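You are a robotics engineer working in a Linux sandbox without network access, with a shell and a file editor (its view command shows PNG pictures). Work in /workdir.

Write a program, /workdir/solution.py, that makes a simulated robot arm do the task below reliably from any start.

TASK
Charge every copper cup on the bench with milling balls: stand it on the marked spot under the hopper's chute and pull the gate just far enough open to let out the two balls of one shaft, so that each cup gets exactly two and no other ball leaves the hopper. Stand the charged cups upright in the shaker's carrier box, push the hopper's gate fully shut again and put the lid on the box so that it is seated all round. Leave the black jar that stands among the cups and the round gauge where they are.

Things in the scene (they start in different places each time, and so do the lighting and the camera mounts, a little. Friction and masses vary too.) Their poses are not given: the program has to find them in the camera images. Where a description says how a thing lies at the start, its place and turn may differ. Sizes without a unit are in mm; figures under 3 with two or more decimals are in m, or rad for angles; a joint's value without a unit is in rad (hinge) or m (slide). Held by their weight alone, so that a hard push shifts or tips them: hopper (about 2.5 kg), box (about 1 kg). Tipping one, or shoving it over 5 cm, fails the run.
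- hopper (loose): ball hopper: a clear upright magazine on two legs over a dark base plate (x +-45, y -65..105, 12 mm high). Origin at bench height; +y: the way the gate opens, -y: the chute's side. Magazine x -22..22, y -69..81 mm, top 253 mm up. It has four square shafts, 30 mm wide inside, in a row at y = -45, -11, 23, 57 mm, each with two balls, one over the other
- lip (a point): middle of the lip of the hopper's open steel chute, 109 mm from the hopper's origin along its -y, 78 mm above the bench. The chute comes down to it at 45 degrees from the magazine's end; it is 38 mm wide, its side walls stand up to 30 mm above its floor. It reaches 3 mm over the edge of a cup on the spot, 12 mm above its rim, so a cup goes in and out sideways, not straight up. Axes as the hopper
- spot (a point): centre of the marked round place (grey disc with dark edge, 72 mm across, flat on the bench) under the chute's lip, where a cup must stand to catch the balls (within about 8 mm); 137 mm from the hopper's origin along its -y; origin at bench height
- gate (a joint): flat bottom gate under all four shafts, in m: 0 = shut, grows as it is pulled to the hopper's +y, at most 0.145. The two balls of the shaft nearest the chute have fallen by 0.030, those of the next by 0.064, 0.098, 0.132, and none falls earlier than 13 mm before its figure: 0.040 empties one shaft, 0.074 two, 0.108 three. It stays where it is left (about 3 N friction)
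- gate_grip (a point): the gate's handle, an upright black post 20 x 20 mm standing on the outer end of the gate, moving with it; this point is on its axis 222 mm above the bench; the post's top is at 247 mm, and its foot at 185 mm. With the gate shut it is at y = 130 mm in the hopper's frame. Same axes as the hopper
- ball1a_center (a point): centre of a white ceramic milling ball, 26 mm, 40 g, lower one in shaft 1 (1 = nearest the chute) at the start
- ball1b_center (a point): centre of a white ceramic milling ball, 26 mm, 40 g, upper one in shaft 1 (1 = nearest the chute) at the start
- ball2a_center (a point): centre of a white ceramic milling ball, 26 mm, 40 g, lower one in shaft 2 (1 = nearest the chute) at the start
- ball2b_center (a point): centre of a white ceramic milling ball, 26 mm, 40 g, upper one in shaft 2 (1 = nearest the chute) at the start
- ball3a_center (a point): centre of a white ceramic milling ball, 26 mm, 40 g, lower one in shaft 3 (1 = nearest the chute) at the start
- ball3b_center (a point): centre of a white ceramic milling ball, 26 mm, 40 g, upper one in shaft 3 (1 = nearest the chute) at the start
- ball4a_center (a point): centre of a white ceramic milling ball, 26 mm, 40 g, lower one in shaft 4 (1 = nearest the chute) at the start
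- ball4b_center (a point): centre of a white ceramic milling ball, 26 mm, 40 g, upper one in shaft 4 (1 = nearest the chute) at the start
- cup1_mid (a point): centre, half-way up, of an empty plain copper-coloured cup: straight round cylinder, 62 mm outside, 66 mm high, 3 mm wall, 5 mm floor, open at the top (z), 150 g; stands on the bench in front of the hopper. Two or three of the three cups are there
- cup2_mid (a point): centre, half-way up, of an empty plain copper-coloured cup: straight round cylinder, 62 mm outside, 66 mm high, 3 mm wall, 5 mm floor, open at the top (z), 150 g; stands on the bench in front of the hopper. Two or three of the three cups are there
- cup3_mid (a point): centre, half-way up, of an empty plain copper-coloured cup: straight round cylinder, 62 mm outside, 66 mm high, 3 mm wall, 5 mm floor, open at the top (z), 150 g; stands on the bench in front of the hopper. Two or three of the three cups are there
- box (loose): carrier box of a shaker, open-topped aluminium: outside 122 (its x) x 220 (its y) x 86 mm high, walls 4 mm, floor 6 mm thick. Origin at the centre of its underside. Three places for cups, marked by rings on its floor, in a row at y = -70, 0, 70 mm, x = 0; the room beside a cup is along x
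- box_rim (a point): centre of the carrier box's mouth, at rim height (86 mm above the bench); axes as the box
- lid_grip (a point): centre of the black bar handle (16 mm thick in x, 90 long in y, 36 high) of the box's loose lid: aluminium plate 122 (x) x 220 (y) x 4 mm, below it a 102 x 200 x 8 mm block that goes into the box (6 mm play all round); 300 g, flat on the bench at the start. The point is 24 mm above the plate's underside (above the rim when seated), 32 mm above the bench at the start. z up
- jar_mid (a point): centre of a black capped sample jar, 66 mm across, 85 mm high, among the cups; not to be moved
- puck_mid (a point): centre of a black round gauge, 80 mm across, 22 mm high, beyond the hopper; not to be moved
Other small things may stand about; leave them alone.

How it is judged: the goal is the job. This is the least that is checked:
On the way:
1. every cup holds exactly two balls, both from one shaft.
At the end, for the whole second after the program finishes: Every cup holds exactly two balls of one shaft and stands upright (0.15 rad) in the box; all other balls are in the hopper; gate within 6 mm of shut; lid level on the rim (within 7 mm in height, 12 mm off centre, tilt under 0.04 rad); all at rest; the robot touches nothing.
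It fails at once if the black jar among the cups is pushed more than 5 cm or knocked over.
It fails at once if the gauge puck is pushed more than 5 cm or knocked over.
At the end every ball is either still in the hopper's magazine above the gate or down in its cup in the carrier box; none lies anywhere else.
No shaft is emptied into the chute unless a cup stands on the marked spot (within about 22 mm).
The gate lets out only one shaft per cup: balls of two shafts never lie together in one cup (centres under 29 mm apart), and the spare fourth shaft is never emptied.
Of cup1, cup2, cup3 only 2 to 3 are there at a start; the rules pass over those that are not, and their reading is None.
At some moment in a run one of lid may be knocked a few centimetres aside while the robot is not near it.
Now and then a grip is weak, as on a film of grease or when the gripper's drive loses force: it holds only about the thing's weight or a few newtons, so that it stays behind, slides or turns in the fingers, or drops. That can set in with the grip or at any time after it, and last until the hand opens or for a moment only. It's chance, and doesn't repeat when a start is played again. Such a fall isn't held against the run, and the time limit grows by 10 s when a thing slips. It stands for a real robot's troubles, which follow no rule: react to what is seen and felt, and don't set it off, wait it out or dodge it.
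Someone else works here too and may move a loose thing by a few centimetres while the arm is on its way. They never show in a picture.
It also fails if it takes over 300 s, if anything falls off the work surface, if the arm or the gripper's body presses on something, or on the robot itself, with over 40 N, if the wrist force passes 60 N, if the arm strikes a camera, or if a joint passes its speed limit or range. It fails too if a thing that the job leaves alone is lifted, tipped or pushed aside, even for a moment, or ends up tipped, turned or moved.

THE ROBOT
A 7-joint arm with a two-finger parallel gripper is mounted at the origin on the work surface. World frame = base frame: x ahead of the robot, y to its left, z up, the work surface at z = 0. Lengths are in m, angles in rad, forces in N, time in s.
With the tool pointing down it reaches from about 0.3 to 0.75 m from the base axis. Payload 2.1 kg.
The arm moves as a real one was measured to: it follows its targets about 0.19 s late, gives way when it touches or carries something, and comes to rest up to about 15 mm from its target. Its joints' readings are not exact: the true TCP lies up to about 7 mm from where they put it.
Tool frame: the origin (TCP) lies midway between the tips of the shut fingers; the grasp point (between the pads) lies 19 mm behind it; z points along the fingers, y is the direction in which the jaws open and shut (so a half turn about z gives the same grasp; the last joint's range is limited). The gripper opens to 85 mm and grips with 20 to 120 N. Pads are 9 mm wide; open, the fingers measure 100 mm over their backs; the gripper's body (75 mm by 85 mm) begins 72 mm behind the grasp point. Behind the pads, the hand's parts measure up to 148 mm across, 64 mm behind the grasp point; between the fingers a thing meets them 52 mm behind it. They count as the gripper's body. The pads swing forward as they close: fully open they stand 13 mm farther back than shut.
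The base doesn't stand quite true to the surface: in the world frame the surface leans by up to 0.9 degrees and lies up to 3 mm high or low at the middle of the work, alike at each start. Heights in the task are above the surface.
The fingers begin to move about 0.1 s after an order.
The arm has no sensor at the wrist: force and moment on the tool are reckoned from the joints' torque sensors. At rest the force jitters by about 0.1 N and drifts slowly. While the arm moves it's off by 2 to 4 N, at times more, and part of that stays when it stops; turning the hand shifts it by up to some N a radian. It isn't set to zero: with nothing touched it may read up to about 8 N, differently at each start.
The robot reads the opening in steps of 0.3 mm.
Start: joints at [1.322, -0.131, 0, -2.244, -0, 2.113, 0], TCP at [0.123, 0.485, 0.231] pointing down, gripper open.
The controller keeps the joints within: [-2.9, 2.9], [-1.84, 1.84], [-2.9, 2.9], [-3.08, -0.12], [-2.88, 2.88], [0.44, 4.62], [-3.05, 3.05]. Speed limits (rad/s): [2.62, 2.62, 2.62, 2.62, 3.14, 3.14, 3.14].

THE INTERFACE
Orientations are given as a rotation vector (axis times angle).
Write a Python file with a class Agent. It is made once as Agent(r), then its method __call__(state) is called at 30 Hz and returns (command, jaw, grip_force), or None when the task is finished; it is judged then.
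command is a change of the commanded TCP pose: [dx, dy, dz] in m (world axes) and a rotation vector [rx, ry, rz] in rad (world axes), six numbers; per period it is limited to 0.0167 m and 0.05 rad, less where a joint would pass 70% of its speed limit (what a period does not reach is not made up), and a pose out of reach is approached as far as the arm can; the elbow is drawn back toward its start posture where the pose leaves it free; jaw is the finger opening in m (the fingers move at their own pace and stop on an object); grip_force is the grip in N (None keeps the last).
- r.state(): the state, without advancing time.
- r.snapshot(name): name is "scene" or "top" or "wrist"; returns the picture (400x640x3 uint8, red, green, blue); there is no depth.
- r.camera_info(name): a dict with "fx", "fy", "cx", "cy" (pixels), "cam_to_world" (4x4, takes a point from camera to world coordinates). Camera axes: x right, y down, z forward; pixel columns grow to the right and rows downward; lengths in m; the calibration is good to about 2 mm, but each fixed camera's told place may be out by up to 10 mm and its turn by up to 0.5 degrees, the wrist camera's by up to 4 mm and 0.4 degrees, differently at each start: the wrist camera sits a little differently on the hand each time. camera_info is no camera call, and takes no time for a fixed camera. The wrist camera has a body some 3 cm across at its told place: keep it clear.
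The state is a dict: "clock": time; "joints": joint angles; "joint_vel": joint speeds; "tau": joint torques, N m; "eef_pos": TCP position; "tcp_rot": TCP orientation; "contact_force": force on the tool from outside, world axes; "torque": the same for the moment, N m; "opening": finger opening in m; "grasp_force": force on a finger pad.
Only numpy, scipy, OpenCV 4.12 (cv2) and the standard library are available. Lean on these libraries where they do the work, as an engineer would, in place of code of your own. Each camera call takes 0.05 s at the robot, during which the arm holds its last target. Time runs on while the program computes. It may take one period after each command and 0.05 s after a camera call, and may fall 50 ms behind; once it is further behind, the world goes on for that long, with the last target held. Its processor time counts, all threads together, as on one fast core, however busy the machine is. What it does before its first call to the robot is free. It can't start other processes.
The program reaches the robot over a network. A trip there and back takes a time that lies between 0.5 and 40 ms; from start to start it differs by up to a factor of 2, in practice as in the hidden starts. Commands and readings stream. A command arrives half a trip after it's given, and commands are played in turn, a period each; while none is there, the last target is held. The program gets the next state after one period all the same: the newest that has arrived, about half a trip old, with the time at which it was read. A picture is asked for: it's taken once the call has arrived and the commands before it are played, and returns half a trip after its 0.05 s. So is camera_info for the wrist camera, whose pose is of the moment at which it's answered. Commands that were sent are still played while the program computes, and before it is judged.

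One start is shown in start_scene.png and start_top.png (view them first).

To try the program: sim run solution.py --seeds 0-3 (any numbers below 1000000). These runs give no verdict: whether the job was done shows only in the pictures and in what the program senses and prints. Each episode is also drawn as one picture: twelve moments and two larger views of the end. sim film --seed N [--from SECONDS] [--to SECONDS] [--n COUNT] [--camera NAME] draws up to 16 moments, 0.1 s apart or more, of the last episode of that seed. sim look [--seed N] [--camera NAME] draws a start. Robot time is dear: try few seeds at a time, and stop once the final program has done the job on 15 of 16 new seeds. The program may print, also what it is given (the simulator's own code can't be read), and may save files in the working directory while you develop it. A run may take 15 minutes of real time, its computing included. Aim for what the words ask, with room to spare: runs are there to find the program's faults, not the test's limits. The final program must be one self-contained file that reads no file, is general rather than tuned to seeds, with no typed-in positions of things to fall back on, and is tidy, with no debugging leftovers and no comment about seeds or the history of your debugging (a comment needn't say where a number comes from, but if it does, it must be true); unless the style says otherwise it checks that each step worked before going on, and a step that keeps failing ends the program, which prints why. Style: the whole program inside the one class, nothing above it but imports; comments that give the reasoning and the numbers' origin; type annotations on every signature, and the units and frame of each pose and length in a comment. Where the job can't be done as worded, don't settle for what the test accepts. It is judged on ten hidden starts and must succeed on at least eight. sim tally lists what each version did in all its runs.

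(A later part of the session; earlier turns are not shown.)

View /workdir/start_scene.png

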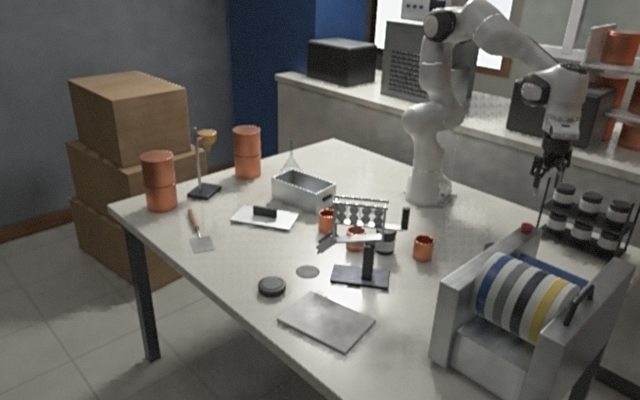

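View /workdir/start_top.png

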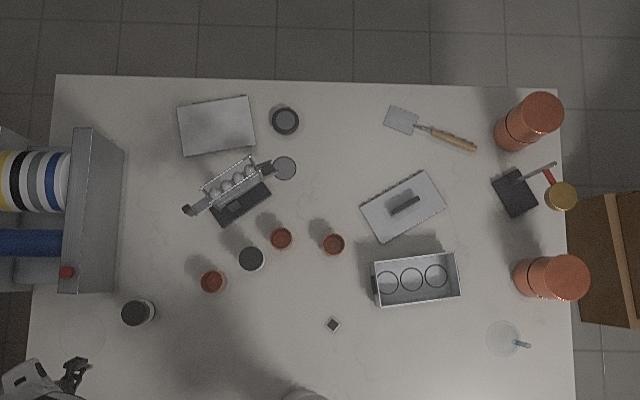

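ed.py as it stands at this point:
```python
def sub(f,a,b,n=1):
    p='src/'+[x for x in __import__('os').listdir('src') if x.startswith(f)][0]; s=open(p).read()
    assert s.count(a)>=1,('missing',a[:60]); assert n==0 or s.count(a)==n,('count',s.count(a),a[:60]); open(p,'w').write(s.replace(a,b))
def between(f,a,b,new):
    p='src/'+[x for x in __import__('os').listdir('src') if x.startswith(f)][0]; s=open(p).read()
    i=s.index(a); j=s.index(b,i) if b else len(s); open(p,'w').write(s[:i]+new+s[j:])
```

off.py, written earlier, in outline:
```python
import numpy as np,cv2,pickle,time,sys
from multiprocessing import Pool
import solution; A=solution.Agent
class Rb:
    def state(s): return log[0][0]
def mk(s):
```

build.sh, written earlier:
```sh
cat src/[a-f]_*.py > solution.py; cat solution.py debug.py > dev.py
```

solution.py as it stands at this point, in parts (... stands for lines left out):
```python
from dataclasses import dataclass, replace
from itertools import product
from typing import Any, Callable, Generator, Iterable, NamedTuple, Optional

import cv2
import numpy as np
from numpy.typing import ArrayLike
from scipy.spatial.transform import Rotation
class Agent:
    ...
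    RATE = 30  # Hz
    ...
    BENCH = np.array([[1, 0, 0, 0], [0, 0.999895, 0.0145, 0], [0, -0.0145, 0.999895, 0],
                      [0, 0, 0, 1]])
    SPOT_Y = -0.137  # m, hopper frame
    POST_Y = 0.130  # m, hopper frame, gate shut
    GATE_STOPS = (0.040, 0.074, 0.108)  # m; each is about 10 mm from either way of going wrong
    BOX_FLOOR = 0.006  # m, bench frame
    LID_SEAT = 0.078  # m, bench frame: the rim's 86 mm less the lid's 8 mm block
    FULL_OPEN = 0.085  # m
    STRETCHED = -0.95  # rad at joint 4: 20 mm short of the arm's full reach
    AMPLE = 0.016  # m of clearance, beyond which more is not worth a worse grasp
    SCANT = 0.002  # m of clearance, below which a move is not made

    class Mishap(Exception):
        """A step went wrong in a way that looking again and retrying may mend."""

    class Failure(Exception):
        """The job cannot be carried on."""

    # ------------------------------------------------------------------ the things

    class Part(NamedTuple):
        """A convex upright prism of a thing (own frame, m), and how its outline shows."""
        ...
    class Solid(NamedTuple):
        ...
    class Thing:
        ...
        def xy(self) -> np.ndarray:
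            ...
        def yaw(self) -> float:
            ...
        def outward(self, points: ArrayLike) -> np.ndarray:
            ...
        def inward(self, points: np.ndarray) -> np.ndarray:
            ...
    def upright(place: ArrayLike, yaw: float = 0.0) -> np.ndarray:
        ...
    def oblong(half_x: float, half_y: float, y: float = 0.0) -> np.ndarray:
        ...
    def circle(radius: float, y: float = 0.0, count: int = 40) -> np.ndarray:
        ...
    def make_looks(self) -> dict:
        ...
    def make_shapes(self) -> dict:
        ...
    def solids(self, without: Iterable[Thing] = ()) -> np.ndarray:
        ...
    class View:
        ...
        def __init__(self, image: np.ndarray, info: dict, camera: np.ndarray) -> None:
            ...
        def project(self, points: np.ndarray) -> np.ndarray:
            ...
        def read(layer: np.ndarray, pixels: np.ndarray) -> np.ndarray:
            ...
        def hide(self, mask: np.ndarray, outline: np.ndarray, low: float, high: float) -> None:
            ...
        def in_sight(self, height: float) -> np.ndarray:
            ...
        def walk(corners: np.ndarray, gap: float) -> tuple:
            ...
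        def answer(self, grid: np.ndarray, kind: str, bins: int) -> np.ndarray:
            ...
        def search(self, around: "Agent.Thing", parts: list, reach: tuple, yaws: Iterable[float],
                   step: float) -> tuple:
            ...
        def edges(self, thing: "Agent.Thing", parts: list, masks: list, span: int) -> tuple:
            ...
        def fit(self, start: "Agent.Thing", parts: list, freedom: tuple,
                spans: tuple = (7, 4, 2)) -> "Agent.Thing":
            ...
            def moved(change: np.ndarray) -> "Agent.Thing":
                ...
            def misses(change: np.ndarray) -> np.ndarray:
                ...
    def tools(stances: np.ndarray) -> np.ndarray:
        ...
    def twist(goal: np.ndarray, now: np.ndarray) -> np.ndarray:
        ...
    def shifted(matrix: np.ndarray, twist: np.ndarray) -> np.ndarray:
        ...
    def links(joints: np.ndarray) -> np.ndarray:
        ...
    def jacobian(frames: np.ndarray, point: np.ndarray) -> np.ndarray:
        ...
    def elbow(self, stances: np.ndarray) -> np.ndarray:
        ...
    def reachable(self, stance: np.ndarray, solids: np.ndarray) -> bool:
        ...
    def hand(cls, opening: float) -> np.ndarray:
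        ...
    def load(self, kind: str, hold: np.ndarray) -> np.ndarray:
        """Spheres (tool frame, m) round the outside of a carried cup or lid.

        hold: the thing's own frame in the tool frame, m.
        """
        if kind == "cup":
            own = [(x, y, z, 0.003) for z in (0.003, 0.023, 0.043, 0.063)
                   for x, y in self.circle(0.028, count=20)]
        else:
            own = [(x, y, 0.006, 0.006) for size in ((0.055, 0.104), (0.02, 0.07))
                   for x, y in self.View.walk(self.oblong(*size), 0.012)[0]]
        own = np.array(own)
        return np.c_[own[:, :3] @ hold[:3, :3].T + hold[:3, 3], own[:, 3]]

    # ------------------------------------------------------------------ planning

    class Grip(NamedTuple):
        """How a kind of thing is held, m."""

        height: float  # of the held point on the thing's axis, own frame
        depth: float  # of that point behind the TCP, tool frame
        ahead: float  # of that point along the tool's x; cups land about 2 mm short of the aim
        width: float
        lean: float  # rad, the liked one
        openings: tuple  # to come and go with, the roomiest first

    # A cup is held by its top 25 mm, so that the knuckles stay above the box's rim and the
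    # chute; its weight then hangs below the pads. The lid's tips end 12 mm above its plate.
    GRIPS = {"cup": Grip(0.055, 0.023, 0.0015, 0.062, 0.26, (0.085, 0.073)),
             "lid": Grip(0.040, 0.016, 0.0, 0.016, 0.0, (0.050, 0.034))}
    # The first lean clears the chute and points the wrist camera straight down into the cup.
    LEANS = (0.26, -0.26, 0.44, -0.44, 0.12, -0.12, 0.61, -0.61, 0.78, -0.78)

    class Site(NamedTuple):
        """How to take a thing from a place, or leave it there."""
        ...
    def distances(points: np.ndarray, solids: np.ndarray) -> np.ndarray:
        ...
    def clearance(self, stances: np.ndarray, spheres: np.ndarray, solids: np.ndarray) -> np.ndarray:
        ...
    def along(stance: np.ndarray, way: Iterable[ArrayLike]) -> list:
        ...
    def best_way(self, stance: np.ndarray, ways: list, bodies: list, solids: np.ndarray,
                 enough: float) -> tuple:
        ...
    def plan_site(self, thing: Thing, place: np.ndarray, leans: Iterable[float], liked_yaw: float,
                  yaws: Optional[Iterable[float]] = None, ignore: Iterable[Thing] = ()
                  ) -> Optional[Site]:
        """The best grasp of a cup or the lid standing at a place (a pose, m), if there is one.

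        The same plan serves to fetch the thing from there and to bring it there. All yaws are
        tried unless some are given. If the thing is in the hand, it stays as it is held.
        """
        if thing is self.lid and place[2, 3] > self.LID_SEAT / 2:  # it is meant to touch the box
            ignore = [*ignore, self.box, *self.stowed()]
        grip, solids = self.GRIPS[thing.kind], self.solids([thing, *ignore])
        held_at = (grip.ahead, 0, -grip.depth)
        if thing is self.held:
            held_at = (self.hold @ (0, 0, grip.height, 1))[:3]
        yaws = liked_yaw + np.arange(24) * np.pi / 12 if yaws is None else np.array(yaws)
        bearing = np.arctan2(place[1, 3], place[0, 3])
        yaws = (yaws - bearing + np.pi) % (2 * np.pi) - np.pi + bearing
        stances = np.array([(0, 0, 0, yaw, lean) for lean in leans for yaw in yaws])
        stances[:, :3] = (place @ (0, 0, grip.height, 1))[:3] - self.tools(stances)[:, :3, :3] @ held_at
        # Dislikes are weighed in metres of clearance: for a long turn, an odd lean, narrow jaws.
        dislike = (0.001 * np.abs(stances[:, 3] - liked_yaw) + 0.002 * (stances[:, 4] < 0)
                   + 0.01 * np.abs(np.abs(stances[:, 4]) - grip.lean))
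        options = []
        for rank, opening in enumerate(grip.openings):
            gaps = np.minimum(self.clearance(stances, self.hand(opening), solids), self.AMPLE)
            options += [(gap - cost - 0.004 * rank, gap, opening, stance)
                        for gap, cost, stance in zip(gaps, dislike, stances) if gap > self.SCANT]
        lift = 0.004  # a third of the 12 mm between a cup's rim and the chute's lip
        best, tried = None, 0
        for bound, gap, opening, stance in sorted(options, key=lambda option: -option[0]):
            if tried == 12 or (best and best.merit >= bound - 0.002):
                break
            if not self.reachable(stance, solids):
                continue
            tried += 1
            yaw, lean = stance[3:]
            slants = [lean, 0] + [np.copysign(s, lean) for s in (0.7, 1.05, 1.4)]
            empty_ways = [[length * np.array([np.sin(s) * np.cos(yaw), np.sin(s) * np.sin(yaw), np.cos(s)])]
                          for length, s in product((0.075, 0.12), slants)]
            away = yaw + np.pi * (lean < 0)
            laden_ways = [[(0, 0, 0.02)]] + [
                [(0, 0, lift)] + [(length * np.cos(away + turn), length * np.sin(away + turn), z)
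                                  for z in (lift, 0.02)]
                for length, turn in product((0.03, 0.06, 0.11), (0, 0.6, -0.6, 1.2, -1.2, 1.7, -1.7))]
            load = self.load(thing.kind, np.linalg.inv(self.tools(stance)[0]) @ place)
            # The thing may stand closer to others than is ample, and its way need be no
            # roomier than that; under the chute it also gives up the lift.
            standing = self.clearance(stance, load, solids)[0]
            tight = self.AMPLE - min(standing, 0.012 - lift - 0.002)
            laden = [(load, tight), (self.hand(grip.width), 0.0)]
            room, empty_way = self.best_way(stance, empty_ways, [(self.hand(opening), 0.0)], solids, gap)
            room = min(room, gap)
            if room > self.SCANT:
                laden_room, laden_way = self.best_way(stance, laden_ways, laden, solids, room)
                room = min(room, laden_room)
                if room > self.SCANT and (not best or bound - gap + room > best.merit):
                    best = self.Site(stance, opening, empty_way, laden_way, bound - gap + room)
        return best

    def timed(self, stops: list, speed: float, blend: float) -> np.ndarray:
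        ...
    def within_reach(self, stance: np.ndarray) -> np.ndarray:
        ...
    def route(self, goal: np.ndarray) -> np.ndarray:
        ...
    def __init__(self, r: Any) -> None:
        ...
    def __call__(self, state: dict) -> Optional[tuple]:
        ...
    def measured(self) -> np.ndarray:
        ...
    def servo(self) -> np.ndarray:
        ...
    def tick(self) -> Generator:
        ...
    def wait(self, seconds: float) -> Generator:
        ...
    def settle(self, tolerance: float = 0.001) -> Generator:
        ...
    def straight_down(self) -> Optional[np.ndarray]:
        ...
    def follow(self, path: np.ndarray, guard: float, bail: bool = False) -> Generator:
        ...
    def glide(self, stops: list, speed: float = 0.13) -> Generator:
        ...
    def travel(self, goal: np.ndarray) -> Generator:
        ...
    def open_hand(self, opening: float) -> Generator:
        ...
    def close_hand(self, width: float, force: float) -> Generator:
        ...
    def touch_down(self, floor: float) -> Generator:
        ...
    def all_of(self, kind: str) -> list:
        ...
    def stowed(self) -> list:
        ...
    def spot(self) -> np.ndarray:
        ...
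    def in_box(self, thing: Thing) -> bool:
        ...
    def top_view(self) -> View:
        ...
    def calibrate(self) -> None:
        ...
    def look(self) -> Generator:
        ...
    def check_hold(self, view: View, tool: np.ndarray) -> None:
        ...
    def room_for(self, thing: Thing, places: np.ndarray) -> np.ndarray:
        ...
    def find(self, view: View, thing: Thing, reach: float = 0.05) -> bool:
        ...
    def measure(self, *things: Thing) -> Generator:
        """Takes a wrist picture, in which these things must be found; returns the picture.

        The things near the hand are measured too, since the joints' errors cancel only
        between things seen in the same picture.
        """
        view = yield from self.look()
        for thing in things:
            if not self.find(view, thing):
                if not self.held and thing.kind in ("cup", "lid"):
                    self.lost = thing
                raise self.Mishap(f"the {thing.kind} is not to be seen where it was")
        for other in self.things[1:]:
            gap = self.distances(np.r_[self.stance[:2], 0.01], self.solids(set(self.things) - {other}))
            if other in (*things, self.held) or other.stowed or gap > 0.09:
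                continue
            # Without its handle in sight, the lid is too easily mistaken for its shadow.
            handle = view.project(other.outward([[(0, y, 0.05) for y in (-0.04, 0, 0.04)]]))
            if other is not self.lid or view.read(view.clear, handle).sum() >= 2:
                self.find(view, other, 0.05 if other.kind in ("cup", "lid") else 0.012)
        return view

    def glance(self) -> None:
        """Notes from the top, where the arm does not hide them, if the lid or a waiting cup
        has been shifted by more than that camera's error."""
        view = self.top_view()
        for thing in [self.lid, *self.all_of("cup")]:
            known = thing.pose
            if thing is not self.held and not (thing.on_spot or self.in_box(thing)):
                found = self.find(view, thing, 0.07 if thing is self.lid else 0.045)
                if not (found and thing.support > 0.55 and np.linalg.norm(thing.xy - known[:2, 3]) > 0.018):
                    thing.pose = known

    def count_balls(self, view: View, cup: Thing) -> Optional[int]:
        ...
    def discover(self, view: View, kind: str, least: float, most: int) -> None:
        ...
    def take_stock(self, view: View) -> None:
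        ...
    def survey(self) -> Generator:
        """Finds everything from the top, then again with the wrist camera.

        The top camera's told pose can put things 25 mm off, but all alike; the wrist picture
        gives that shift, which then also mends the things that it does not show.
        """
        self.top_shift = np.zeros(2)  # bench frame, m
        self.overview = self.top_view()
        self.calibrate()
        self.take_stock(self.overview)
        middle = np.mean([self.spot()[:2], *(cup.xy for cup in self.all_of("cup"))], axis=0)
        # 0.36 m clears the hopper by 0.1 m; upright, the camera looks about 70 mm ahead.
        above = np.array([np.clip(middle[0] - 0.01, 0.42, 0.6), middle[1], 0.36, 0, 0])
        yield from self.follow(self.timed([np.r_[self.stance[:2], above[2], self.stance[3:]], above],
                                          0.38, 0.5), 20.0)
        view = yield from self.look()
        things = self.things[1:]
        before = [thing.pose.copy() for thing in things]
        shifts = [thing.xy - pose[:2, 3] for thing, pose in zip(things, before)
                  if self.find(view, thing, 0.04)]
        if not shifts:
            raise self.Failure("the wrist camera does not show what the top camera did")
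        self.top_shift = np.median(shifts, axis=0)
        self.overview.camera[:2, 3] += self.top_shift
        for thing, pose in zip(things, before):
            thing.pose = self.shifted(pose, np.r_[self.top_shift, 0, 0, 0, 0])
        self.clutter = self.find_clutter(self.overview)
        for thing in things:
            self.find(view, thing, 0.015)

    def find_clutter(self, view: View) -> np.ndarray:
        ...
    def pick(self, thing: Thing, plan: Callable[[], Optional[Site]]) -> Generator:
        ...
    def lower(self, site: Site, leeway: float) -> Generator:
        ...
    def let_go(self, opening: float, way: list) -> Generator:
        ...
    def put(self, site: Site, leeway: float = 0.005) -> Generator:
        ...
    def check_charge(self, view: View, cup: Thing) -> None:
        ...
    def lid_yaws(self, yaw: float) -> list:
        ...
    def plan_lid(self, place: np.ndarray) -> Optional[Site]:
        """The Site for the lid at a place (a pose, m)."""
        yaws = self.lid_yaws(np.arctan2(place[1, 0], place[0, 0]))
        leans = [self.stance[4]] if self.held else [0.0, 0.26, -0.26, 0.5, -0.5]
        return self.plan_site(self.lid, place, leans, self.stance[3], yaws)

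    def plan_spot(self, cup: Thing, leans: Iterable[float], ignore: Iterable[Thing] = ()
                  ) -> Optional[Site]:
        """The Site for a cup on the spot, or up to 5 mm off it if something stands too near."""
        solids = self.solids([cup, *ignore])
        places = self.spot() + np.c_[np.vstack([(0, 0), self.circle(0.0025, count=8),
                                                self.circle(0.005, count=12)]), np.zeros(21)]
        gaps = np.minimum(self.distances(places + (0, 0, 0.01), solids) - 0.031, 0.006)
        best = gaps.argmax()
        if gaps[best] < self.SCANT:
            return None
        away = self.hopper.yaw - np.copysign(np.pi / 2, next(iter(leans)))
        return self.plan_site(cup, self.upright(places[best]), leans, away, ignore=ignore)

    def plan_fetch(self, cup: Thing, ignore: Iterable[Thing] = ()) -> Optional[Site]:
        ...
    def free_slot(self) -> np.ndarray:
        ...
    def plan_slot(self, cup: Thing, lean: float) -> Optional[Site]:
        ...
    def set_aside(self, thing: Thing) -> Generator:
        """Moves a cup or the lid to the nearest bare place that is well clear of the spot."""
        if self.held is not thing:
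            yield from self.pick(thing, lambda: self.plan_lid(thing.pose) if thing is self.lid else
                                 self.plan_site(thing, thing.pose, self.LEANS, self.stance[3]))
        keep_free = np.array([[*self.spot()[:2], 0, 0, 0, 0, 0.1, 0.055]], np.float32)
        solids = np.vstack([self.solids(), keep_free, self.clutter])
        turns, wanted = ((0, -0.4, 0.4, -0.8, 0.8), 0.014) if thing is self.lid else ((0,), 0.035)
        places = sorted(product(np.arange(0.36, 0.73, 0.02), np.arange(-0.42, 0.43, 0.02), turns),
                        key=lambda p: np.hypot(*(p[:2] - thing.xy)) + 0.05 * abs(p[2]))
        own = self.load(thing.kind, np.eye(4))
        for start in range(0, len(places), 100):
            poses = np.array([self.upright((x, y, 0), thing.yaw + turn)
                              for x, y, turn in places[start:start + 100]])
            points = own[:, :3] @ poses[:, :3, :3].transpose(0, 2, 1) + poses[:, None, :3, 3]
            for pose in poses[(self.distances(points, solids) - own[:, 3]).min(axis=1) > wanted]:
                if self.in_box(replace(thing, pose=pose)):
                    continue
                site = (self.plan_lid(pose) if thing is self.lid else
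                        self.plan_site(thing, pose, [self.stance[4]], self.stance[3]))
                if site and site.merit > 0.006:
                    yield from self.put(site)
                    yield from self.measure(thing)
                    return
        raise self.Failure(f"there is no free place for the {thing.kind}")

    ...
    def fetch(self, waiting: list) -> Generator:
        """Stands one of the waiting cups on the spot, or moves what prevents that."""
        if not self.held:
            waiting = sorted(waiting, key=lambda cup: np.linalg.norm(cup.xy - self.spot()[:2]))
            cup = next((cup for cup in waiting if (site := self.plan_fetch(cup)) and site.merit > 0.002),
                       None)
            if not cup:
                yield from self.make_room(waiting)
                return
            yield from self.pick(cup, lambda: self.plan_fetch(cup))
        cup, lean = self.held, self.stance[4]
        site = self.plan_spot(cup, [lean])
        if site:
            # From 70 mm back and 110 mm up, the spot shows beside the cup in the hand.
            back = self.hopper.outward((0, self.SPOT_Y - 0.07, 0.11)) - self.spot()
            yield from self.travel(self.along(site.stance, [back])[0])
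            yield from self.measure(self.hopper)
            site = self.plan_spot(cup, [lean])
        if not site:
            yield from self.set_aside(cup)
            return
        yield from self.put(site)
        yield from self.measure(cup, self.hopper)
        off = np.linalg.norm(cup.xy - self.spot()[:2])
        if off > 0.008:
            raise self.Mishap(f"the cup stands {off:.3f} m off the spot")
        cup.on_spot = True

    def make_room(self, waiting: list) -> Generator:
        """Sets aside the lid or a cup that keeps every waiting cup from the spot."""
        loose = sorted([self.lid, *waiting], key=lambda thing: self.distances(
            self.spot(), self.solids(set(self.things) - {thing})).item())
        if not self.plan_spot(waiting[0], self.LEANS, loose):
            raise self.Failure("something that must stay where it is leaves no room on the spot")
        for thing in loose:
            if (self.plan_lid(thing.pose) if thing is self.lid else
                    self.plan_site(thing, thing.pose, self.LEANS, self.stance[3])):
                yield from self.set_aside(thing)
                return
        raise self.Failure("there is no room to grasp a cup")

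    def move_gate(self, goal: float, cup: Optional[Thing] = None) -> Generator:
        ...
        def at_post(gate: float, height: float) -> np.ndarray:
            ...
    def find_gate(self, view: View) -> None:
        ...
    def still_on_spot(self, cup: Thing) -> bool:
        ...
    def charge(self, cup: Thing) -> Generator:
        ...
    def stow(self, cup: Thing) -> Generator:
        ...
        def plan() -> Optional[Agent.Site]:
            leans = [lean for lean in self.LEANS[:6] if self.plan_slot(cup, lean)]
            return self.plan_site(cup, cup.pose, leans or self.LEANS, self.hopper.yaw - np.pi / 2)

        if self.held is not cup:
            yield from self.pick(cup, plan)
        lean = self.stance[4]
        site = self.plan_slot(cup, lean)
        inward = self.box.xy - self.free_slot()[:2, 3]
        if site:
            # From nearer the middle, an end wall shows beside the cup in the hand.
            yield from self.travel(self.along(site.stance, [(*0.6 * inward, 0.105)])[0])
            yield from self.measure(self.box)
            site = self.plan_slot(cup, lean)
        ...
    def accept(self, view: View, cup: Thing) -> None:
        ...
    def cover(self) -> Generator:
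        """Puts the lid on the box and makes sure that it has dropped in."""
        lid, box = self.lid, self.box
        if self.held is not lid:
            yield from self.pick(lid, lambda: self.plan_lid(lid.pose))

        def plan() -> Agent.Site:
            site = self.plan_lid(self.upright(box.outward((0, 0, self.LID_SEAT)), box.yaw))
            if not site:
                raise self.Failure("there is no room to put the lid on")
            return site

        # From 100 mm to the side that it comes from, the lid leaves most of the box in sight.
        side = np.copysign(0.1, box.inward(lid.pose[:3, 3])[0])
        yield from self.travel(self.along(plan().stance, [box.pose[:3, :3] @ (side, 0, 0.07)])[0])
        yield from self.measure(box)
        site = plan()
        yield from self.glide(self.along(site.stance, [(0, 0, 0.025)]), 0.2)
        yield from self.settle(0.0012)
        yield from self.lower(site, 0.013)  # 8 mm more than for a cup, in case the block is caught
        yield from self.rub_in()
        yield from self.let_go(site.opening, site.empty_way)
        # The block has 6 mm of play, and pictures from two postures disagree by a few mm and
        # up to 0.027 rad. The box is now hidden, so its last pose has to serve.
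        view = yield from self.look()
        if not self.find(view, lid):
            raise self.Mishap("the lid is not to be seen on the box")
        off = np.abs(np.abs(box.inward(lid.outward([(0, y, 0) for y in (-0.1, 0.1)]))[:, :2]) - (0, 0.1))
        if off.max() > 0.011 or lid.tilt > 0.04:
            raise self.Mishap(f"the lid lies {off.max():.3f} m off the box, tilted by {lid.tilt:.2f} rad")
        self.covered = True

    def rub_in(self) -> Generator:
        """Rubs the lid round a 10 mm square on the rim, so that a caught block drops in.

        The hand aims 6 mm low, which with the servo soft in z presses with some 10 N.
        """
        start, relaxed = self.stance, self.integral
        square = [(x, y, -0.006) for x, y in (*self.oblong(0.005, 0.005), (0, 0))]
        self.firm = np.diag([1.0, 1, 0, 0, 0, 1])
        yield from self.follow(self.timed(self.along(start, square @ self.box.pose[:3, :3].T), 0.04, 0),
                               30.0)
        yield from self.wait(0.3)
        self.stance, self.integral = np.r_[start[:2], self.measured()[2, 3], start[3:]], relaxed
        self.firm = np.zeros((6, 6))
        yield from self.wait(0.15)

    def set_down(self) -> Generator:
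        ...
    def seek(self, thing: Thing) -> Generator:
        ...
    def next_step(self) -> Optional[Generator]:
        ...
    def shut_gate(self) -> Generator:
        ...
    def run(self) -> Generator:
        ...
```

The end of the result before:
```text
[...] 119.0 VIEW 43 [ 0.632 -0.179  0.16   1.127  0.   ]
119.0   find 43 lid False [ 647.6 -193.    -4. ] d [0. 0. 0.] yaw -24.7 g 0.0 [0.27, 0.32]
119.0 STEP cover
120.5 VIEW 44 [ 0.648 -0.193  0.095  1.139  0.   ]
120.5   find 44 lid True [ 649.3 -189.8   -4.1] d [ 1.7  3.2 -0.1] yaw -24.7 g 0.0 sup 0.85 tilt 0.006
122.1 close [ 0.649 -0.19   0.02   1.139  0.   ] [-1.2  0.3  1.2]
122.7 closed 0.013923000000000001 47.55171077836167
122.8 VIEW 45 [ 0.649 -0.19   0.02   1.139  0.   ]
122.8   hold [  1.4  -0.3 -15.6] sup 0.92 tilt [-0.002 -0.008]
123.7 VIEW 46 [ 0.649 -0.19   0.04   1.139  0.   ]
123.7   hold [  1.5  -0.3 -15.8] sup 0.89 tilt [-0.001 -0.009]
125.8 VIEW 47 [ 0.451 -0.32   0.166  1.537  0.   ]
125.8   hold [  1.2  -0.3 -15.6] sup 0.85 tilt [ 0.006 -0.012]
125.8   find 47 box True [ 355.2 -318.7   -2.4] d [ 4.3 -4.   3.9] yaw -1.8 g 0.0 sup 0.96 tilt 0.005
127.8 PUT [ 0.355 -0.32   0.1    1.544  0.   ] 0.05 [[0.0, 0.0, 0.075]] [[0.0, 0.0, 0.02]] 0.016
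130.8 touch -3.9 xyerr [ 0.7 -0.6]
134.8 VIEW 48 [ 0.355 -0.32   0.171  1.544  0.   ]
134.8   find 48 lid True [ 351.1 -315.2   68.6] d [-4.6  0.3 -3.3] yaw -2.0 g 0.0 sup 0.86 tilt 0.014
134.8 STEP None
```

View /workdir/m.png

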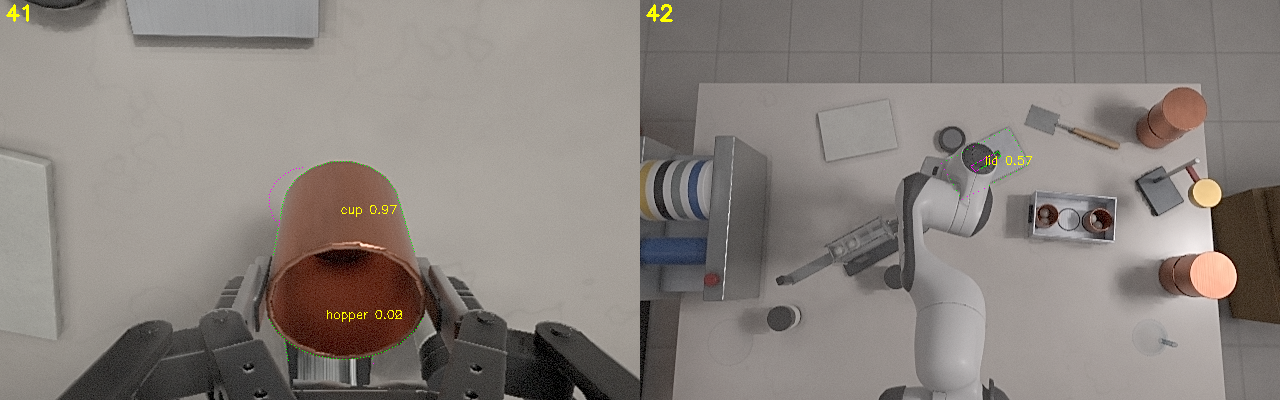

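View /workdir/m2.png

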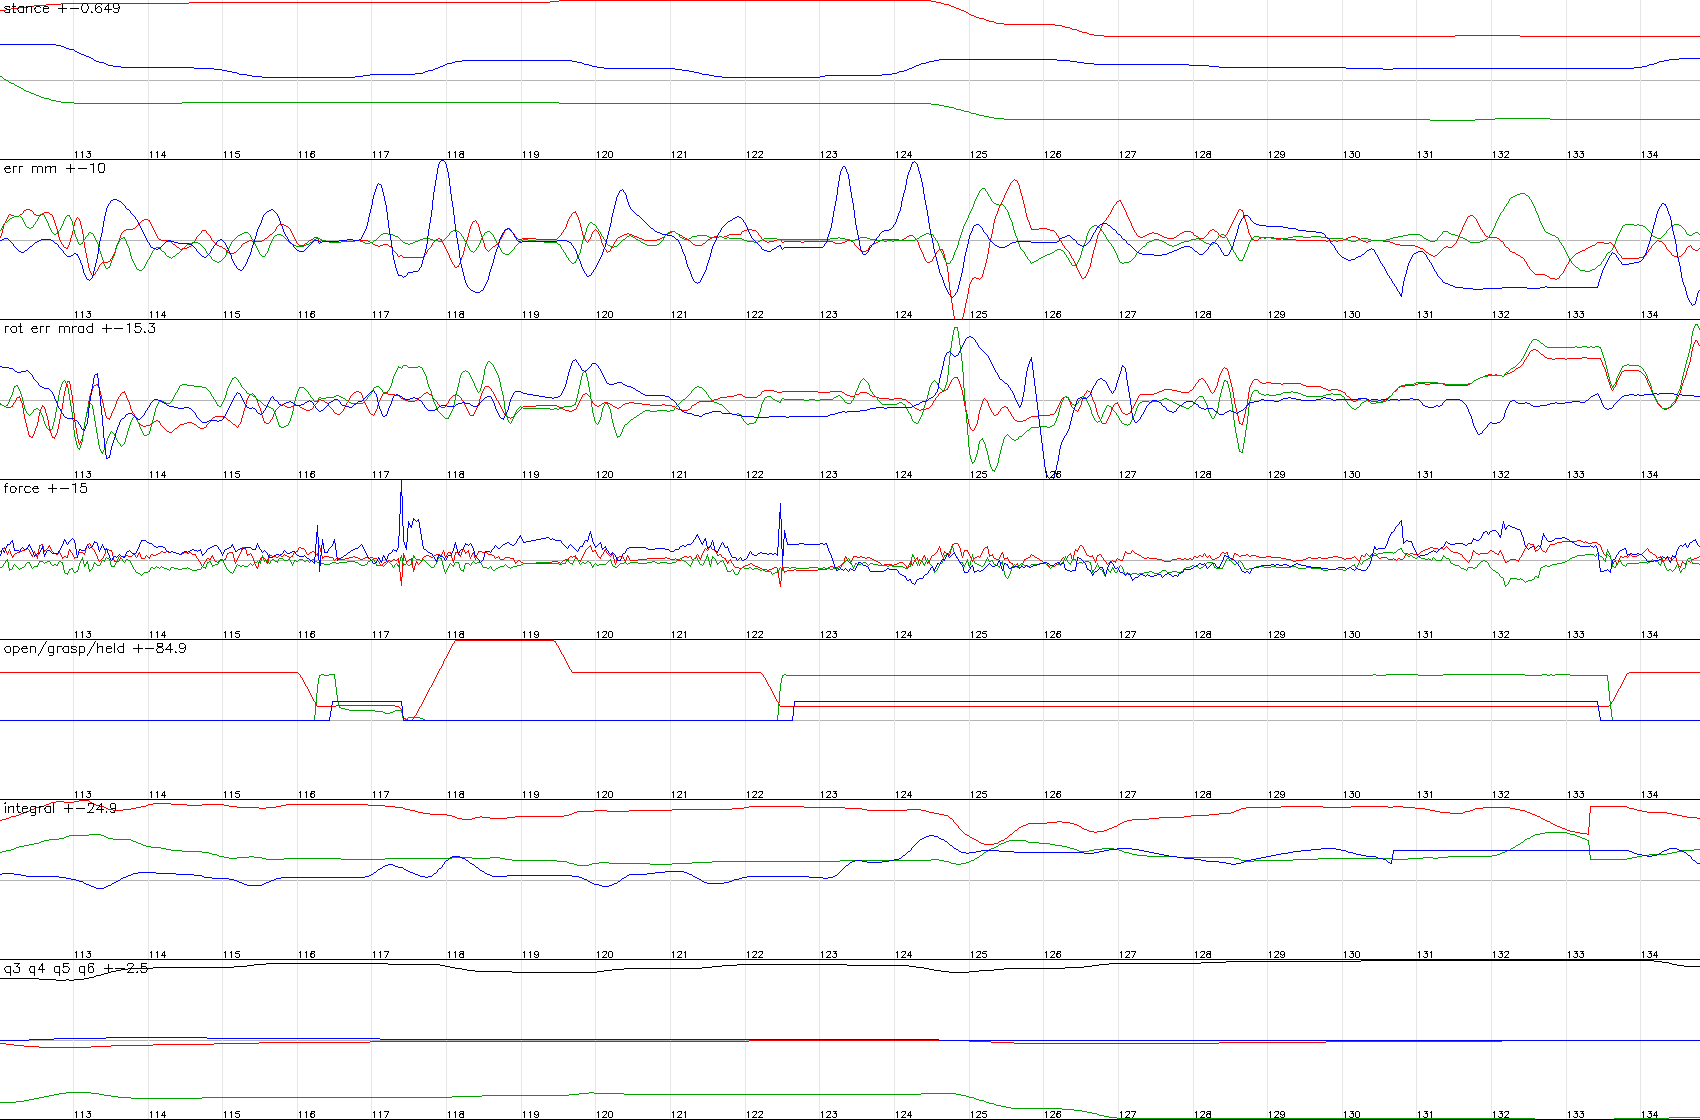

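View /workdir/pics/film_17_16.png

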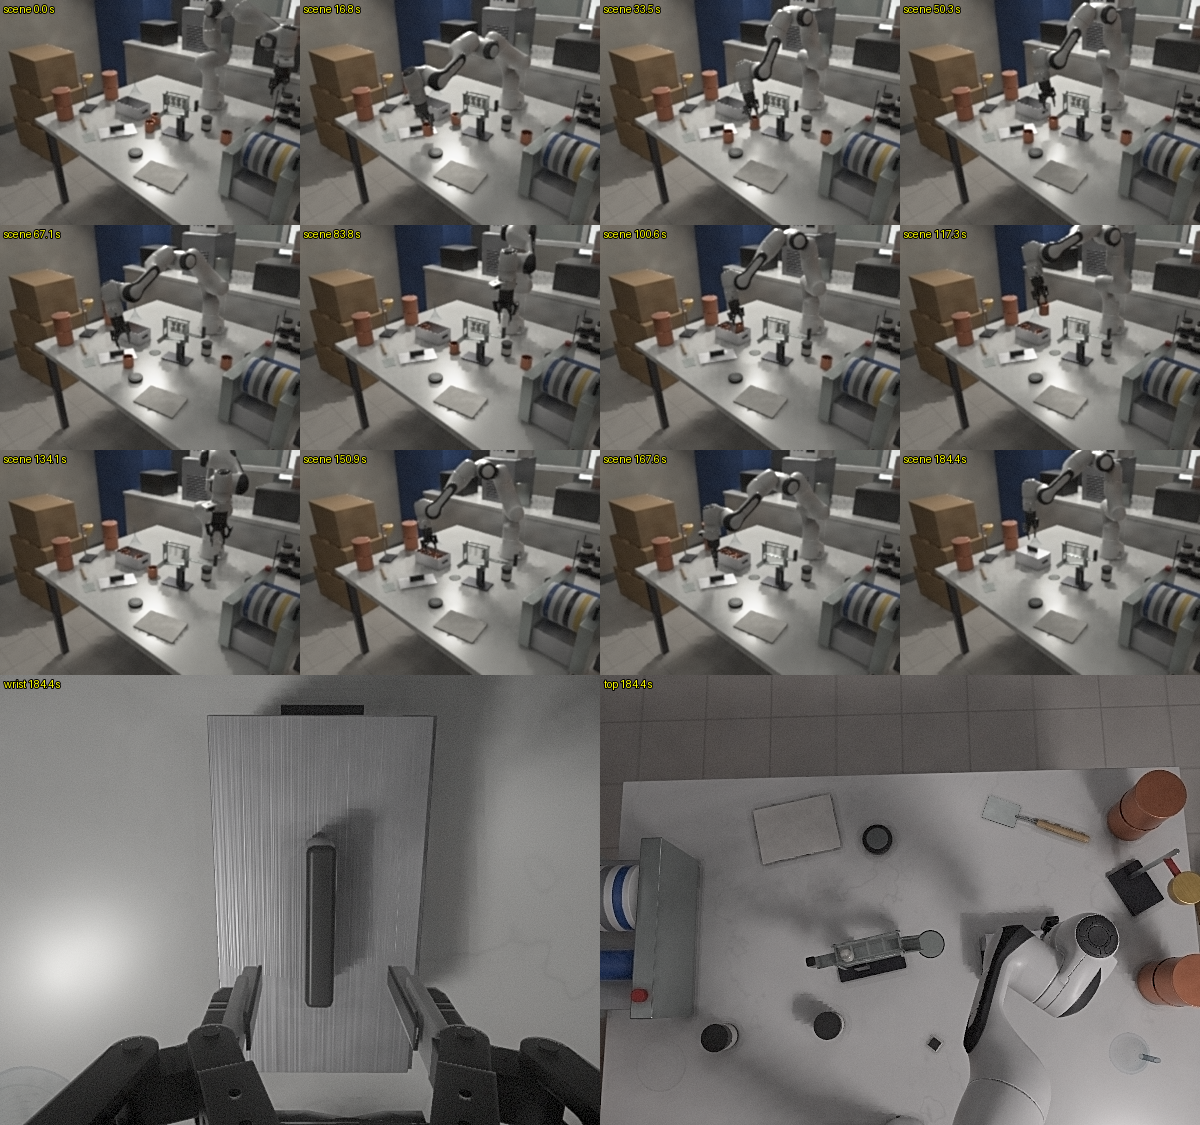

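```bash
cd /workdir && cat > p5.py <<'E'
from ed import *
sub('a','''    class Failure(Exception):''','''    class Unseen(Mishap):
        """A picture does not show a thing where it should."""

    class Failure(Exception):''')
sub('e','raise self.Mishap(f"the {thing.kind} is not to be seen where it was")','raise self.Unseen(f"the {thing.kind} is not to be seen where it was")')
sub('e','''    def glance(self)''','''    def peer(self, thing: Thing, stances: list) -> Generator:
        """Measures a thing past the one in the hand, from the first stance that shows it."""
        spheres = np.vstack([self.hand(self.state["opening"]), self.load(self.held.kind, self.hold)])
        for stance in map(self.within_reach, stances):
            if self.clearance(stance, spheres, self.solids())[0] > 0.008:
                yield from self.travel(stance)
                with suppress(self.Unseen):
                    return (yield from self.measure(thing))
        raise self.Unseen(f"the {thing.kind} is not to be seen past the {self.held.kind}")

    def glance(self)''')
sub('a','from dataclasses import','from contextlib import suppress\nfrom dataclasses import')
between('f','''            # From 70 mm back and 110 mm up''','''            site = self.plan_spot(cup, [lean])
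        if not site:''','''            # From 70 mm back and 110 mm up, the spot shows beyond the cup in the hand; with the
            # hand leaning the other way, it only shows from the side.
            shifts = [(0, -0.07, 0.11)] * int(lean > 0) + [(x, -0.07, z) for z in (0.11, 0.2)
                                                           for x in (-0.09, 0.09)]
            yield from self.peer(self.hopper, self.along(site.stance, shifts @ self.hopper.pose[:3, :3].T))
''')
between('f','''        yield from self.put(site)
        yield from self.measure(cup, self.hopper)''','''    def make_room''','''        meant = np.linalg.norm((self.tools(site.stance)[0] @ self.hold)[:2, 3] - self.spot()[:2])
        yield from self.put(site)
        yield from self.measure(cup, self.hopper)
        off = np.linalg.norm(cup.xy - self.spot()[:2])
        if off > max(0.008, meant + 0.003):
            raise self.Mishap(f"the cup stands {off:.3f} m off the spot")
        cup.on_spot = True

''')
sub('f','''            yield from self.travel(self.along(site.stance, [(*0.6 * inward, 0.105)])[0])
            yield from self.measure(self.box)
''','''            shifts = [np.r_[0.6 * inward, 0.105] + self.box.pose[:3, :3] @ (x, 0, z)
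                      for x, z in ((0, 0), (0.06, 0.02), (-0.06, 0.02), (0, 0.1))]
            yield from self.peer(self.box, self.along(site.stance, shifts))
''')
sub('f','''        yield from self.travel(self.along(plan().stance, [box.pose[:3, :3] @ (side, 0, 0.07)])[0])
        yield from self.measure(box)
        site = plan()
        yield from self.glide(self.along(site.stance, [(0, 0, 0.025)]), 0.2)
''','''        shifts = [box.pose[:3, :3] @ (x, 0, z) for z in (0.07, 0.15) for x in (side, -side)]
        yield from self.peer(box, self.along(plan().stance, shifts))
        site = plan()
        yield from self.glide(self.along(site.stance, [(0, 0, 0.025)]), 0.2)
''')
between('f','''        """The Site for a cup on the spot, or up''','''        best = gaps.argmax()''','''        """The Site for a cup on the spot, or as little off it as things standing near allow.

        5 mm off is taken for the sake of more room, the full 8 mm only if nothing less fits.
        """
        solids = self.solids([cup, *ignore])
        shifts = np.vstack([(0, 0), *(self.circle(r, count=16) for r in (0.0025, 0.005, 0.008))])
        places = self.spot() + np.c_[shifts, np.zeros(len(shifts))]
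        gaps = np.minimum(self.distances(places + (0, 0, 0.01), solids) - 0.031, 0.006)
        gaps[-16:] = np.minimum(gaps[-16:], 0.003)
''')
sub('f','[0.0, 0.26, -0.26, 0.5, -0.5]','[0.0, 0.26, -0.26, 0.5, -0.5, 0.75, -0.75]')
sub('f','''        yield from self.look()
        gripped, self.firm''','''        yield from self.look()
        if self.failing:
            yield from self.let_go(site.opening, site.empty_way)
            raise self.Mishap(f"the grip on the {thing.kind} is weak")
        gripped, self.firm''')
sub('f','presses with some 10 N','presses with some 7 N')
E
python3 p5.py; sh build.sh;  for s in 25 32 54 69 97; do OMP_NUM_THREADS=1 python3 off.py $s $((s+1)); done; grep -h "MISHAP\|STEP\|touch" runs/227665651/log.txt | tr '\n' ';' | cut -c1-1500
```

```text
25 b0.75 h0.47 l0.70 c0.43 c0.40 c0.36 p0.89 j0.91 j0.82 | gap j69 p-5 b69 l0 c69 | 13 y1.8 l-0.26 0.2s | 13 y1.8 l-0.26 0.2s | 13 y1.3 l-0.26 0.2s | slot 2 lid 15 gate 1111
32 b0.77 h0.54 l0.74 c0.53 c0.51 p0.86 j0.94 j0.83 | gap j-5 p69 b69 l69 c33 | 6 y-1.3 l0.26 1.0s | 6 y-0.8 l0.26 1.4s | slot 2 lid 15 gate 1111
54 b0.68 h0.47 l0.60 c0.32 c0.31 p0.81 j0.89 j0.87 | gap j3 p69 b69 l69 c69 | 5 y-0.4 l0.26 1.2s | 5 y-0.7 l0.26 1.2s | slot 1 lid 15 gate 1111
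69 b0.76 h0.42 l0.72 c0.45 c0.34 p0.83 j0.99 j0.84 | gap j69 p69 b69 l-33 c69 | 12 y-1.9 l0.26 0.1s | 12 y-1.1 l0.26 0.1s | slot 2 lid None gate 1111
97 b0.71 h0.43 l0.62 c0.35 c0.29 p0.80 j0.97 | gap j16 p69 b69 l-29 c69 | 3 y-0.9 l0.26 0.6s | 3 y-1.1 l0.26 0.7s | slot 1 lid 16 gate 1111
5.2 STEP fetch;21.1 touch -0.6 xyerr [ 0.6 -0.1];22.3 STEP charge;32.9 STEP stow;53.9 touch -0.8 xyerr [-0.  -0.4];55.3 STEP fetch;65.2 touch -2.1 xyerr [1.  0.7];66.5 STEP fetch;82.0 touch -0.5 xyerr [1.2 0.4];83.3 STEP charge;93.4 STEP stow;109.8 touch -3.7 xyerr [-0.5  0.1];111.0 STEP fetch;128.4 touch 2.1 xyerr [1.7 0.5];129.9 STEP charge;139.7 STEP stow;155.8 touch -8.0 xyerr [ 0.5 -0.2];157.3 STEP shut_gate;170.0 STEP cover;186.1 touch -7.7 xyerr [-0.2  0.2];190.0 STEP None;
```

```bash
cd /workdir && cat > t16.py <<'E'
from off import *
a=mk(69); lid=a.lid; print(a.hopper.inward(lid.pose[:3,3]),lid.yaw-a.hopper.yaw, a.box.inward(lid.pose[:3,3]))
sol=a.solids([lid]); g=a.GRIPS['lid']
for lean in (0,.26,-.26,.5,-.5,.75,-.75,.95,-.95):
  for yaw in a.lid_yaws(lid.yaw):
    yaw=(yaw+np.pi)%(2*np.pi)-np.pi
    st=np.array([0,0,0,yaw,lean]); st[:3]=(lid.pose@(0,0,g.height,1))[:3]-a.tools(st)[0,:3,:3]@(0,0,-g.depth)
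    print(lean,round(yaw,2),[round(float(a.clearance(st,a.hand(o),sol)[0])*1e3) for o in (.05,.034,.026)],a.reachable(st,sol),a.clearance(st,a.load('lid',np.linalg.inv(a.tools(st)[0])@lid.pose),sol))
E
python3 t16.py
```

```text
[-0.027 -0.166  0.   ] 1.3500000000000012 [0.07  0.202 0.   ]
0 3.1 [-8, -6, -5] False [0.031]
0 -0.04 [-8, -6, -5] True [0.031]
0.26 3.1 [-4, -1, 0] False [0.031]
0.26 -0.04 [-7, -5, -2] True [0.031]
-0.26 3.1 [-7, -5, -2] False [0.031]
-0.26 -0.04 [-4, -1, 0] True [0.031]
0.5 3.1 [9, 10, 11] False [0.031]
0.5 -0.04 [-6, -1, 1] True [0.031]
-0.5 3.1 [-6, -1, 1] False [0.031]
-0.5 -0.04 [9, 10, 11] False [0.031]
0.75 3.1 [20, 22, 23] False [0.031]
0.75 -0.04 [2, 3, 5] False [0.031]
-0.75 3.1 [2, 3, 5] False [0.031]
-0.75 -0.04 [20, 22, 23] False [0.031]
0.95 3.1 [27, 28, 28] False [0.031]
0.95 -0.04 [8, 13, 14] False [0.031]
-0.95 3.1 [8, 13, 14] False [0.031]
-0.95 -0.04 [27, 28, 28] False [0.031]
```

```bash
cd /workdir && cat > p6.py <<'E'
from ed import *
sub('c','''        ahead: float  # of that point along the tool's x; cups land about 2 mm short of the aim
''','''        aheads: tuple  # of that point along the tool's x, the liked one first
''')
sub('c','0.023, 0.0015, 0.062,','0.023, (0.0015,), 0.062,')
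sub('c','0.016, 0.0, 0.016,','0.016, (0.0, -0.025, 0.025), 0.016,')
sub('c','''chute; its weight then hangs below the pads. The lid's tips end 12 mm above its plate.
''','''chute; its weight then hangs below the pads. It lands 2 mm short of the aim, on average.
    # At the lid the tips end 12 mm above the plate, and off-centre only if the middle is blocked.
''')
between('c','''        held_at = (grip.ahead''','''        options = []''','''        held_at = [(ahead, 0, -grip.depth) for ahead in grip.aheads]
        if thing is self.held:
            held_at = [(self.hold @ (0, 0, grip.height, 1))[:3]]
        yaws = liked_yaw + np.arange(24) * np.pi / 12 if yaws is None else np.array(yaws)
        bearing = np.arctan2(place[1, 3], place[0, 3])
        yaws = (yaws - bearing + np.pi) % (2 * np.pi) - np.pi + bearing
        stances = np.array([(*point, yaw, lean) for point, lean, yaw in product(held_at, leans, yaws)])
        # Dislikes are weighed in metres of clearance: for an off-centre hold, a long turn, an
        # odd lean, narrow jaws.
        dislike = (0.3 * np.abs(stances[:, 0] - held_at[0][0])
                   + 0.001 * np.abs(stances[:, 3] - liked_yaw) + 0.002 * (stances[:, 4] < 0)
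                   + 0.01 * np.abs(np.abs(stances[:, 4]) - grip.lean))
        reach = np.einsum("nij,nj->ni", self.tools(stances)[:, :3, :3], stances[:, :3])
        stances[:, :3] = (place @ (0, 0, grip.height, 1))[:3] - reach
''')
sub('f','[0.0, 0.26, -0.26, 0.5, -0.5, 0.75, -0.75]','[0.0, 0.26, -0.26, 0.5, -0.5]')
E
python3 p6.py; sh build.sh;  for s in 69 0; do OMP_NUM_THREADS=1 python3 off.py $s $((s+1)); done
cat > inj.py <<'E'

# injected faults (development only)
_D=Agent
class Agent(_D):
    todo=list(INJ); until=0; phase=''
    def __call__(s,st):
        o=super().__call__(st)
        if o is None: return o
        if s.held and s.todo:
            t=s.todo[0]; z=s.held.pose[2,3]; h=s.held
            hit={'empty':h.kind=='cup' and not h.charged and z>.105,
                 'full':h.kind=='cup' and h.charged and z>.085 and not s.in_box(h),
                 'over':h.kind=='cup' and h.charged and z>.09 and s.in_box(h),
                 'lid':h.kind=='lid' and s.gate_shut and z>.10}.get(t)
            if hit: s.say('INJECT',t,(h.pose[:3,3]*1e3).round()); s.until=st['clock']+.45; s.w=st['opening']+.004; s.todo.pop(0)
        if st['clock']<s.until: return o[0],s.w,o[2]
        return o
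    def lower(s,site,lee):
        if s.held.kind=='lid' and s.gate_shut and s.todo[:1]==['off']:
            s.todo.pop(0); s.say('INJECT off'); site=site._replace(stance=site.stance+np.r_[s.box.pose[:3,:3]@OFF,0,0])
        yield from super().lower(site,lee)
E
(echo "INJ=['empty','full','lid','off']; OFF=(0,.009,0)"; cat dev.py inj.py) > devA.py; (echo "INJ=['over','full','off']; OFF=(.009,0,0)"; cat dev.py inj.py) > devB.py
(sim run devA.py --seeds 2,69 > oA.txt 2>&1 &  sim run devB.py --seeds 1,19 > oB.txt 2>&1; wait); cat oA.txt oB.txt
```

```text
69 b0.76 h0.42 l0.72 c0.45 c0.34 p0.83 j0.99 j0.84 | gap j69 p69 b69 l-33 c69 | 12 y-1.9 l0.26 0.1s | 12 y-1.1 l0.26 0.1s | slot 2 lid 4 gate 1111
0 b0.83 h0.48 l0.74 c0.65 c0.49 p0.91 j0.98 j0.91 | gap j69 p69 b69 l-22 c69 | 12 y-1.3 l0.26 0.1s | 12 y-1.3 l0.26 0.0s | slot 1 lid 15 gate 1111
seed 2: ran (148.88 s, 12.62 s of it while the program computed)
  peaks (forces smoothed over 0.04 s; joint_speed as a share of its limit): {'wrist_N': 10.54, 'joint_speed': 0.47}; upsets: ['cup1 was moved 19 mm at 11.9 s', 'lid knocked at 51.4 s']
  printed:
    DIR /workdir/runs/228187181
    18 s: the grip on the cup is failing; trying again
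    18 s: the cup slipped out of the hand; trying again
    52 s: the grip on the cup is failing; trying again
    52 s: the cup slipped out of the hand; trying again
    129 s: the grip on the lid is failing; trying again
    129 s: the lid slipped out of the hand; trying again
    Done: 2 cups charged and boxed, gate shut, lid seated.
seed 69: ran (47.33 s, 4.17 s of it while the program computed)
  peaks (forces smoothed over 0.04 s; joint_speed as a share of its limit): {'wrist_N': 10.15, 'joint_speed': 0.45}; upsets: ['cup2 was moved 24 mm at 10.3 s']
  printed:
    DIR /workdir/runs/228187452
    30 s: the cup slipped out of the hand; trying again
    33 s: the cup is not to be seen standing anywhere near; trying again
    36 s: the cup is not to be seen standing anywhere near; trying again
    39 s: the cup is not to be seen standing anywhere near; trying again
    43 s: the cup is not to be seen standing anywhere near; trying again
    Stopped: six tries brought no progress; last, the cup is not to be seen standing anywhere near
seed 2 drawn, picture: /workdir/pics/film_19_2.png
seed 69 drawn, picture: /workdir/pics/film_19_69.png
2 run
seed 1: ran (78.38 s, 10.62 s of it while the program computed)
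  peaks (forces smoothed over 0.04 s; joint_speed as a share of its limit): {'wrist_N': 10.99, 'joint_speed': 0.43}; upsets: ['lid knocked at 42.6 s']
  printed:
    DIR /workdir/runs/228187020
    24 s: the cup stands 0.010 m off the spot; trying again
    37 s: the cup stands 0.008 m off the spot; trying again
    70 s: the cup slipped out of the hand; trying again
    71 s: a cup holds 1 balls instead of 2; trying again
    74 s: a cup holds 1 balls instead of 2; trying again
    75 s: a cup holds 1 balls instead of 2; trying again
    76 s: a cup holds 1 balls instead of 2; trying again
    Stopped: six tries brought no progress; last, a cup holds 1 balls instead of 2
seed 19: ran (54.14 s, 6.88 s of it while the program computed)
  peaks (forces smoothed over 0.04 s; joint_speed as a share of its limit): {'wrist_N': 10.89, 'joint_speed': 0.3}; upsets: ['lid knocked at 9.3 s']
  printed:
    DIR /workdir/runs/228187172
    38 s: the grip on the cup is weak; trying again
    45 s: the cup slipped out of the hand; trying again
    46 s: a cup holds 0 balls instead of 2; trying again
    50 s: a cup holds 0 balls instead of 2; trying again
    51 s: a cup holds 0 balls instead of 2; trying again
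    Stopped: six tries brought no progress; last, a cup holds 0 balls instead of 2
seed 1 drawn, picture: /workdir/pics/film_21_1.png
seed 19 drawn, picture: /workdir/pics/film_21_19.png
2 run
```

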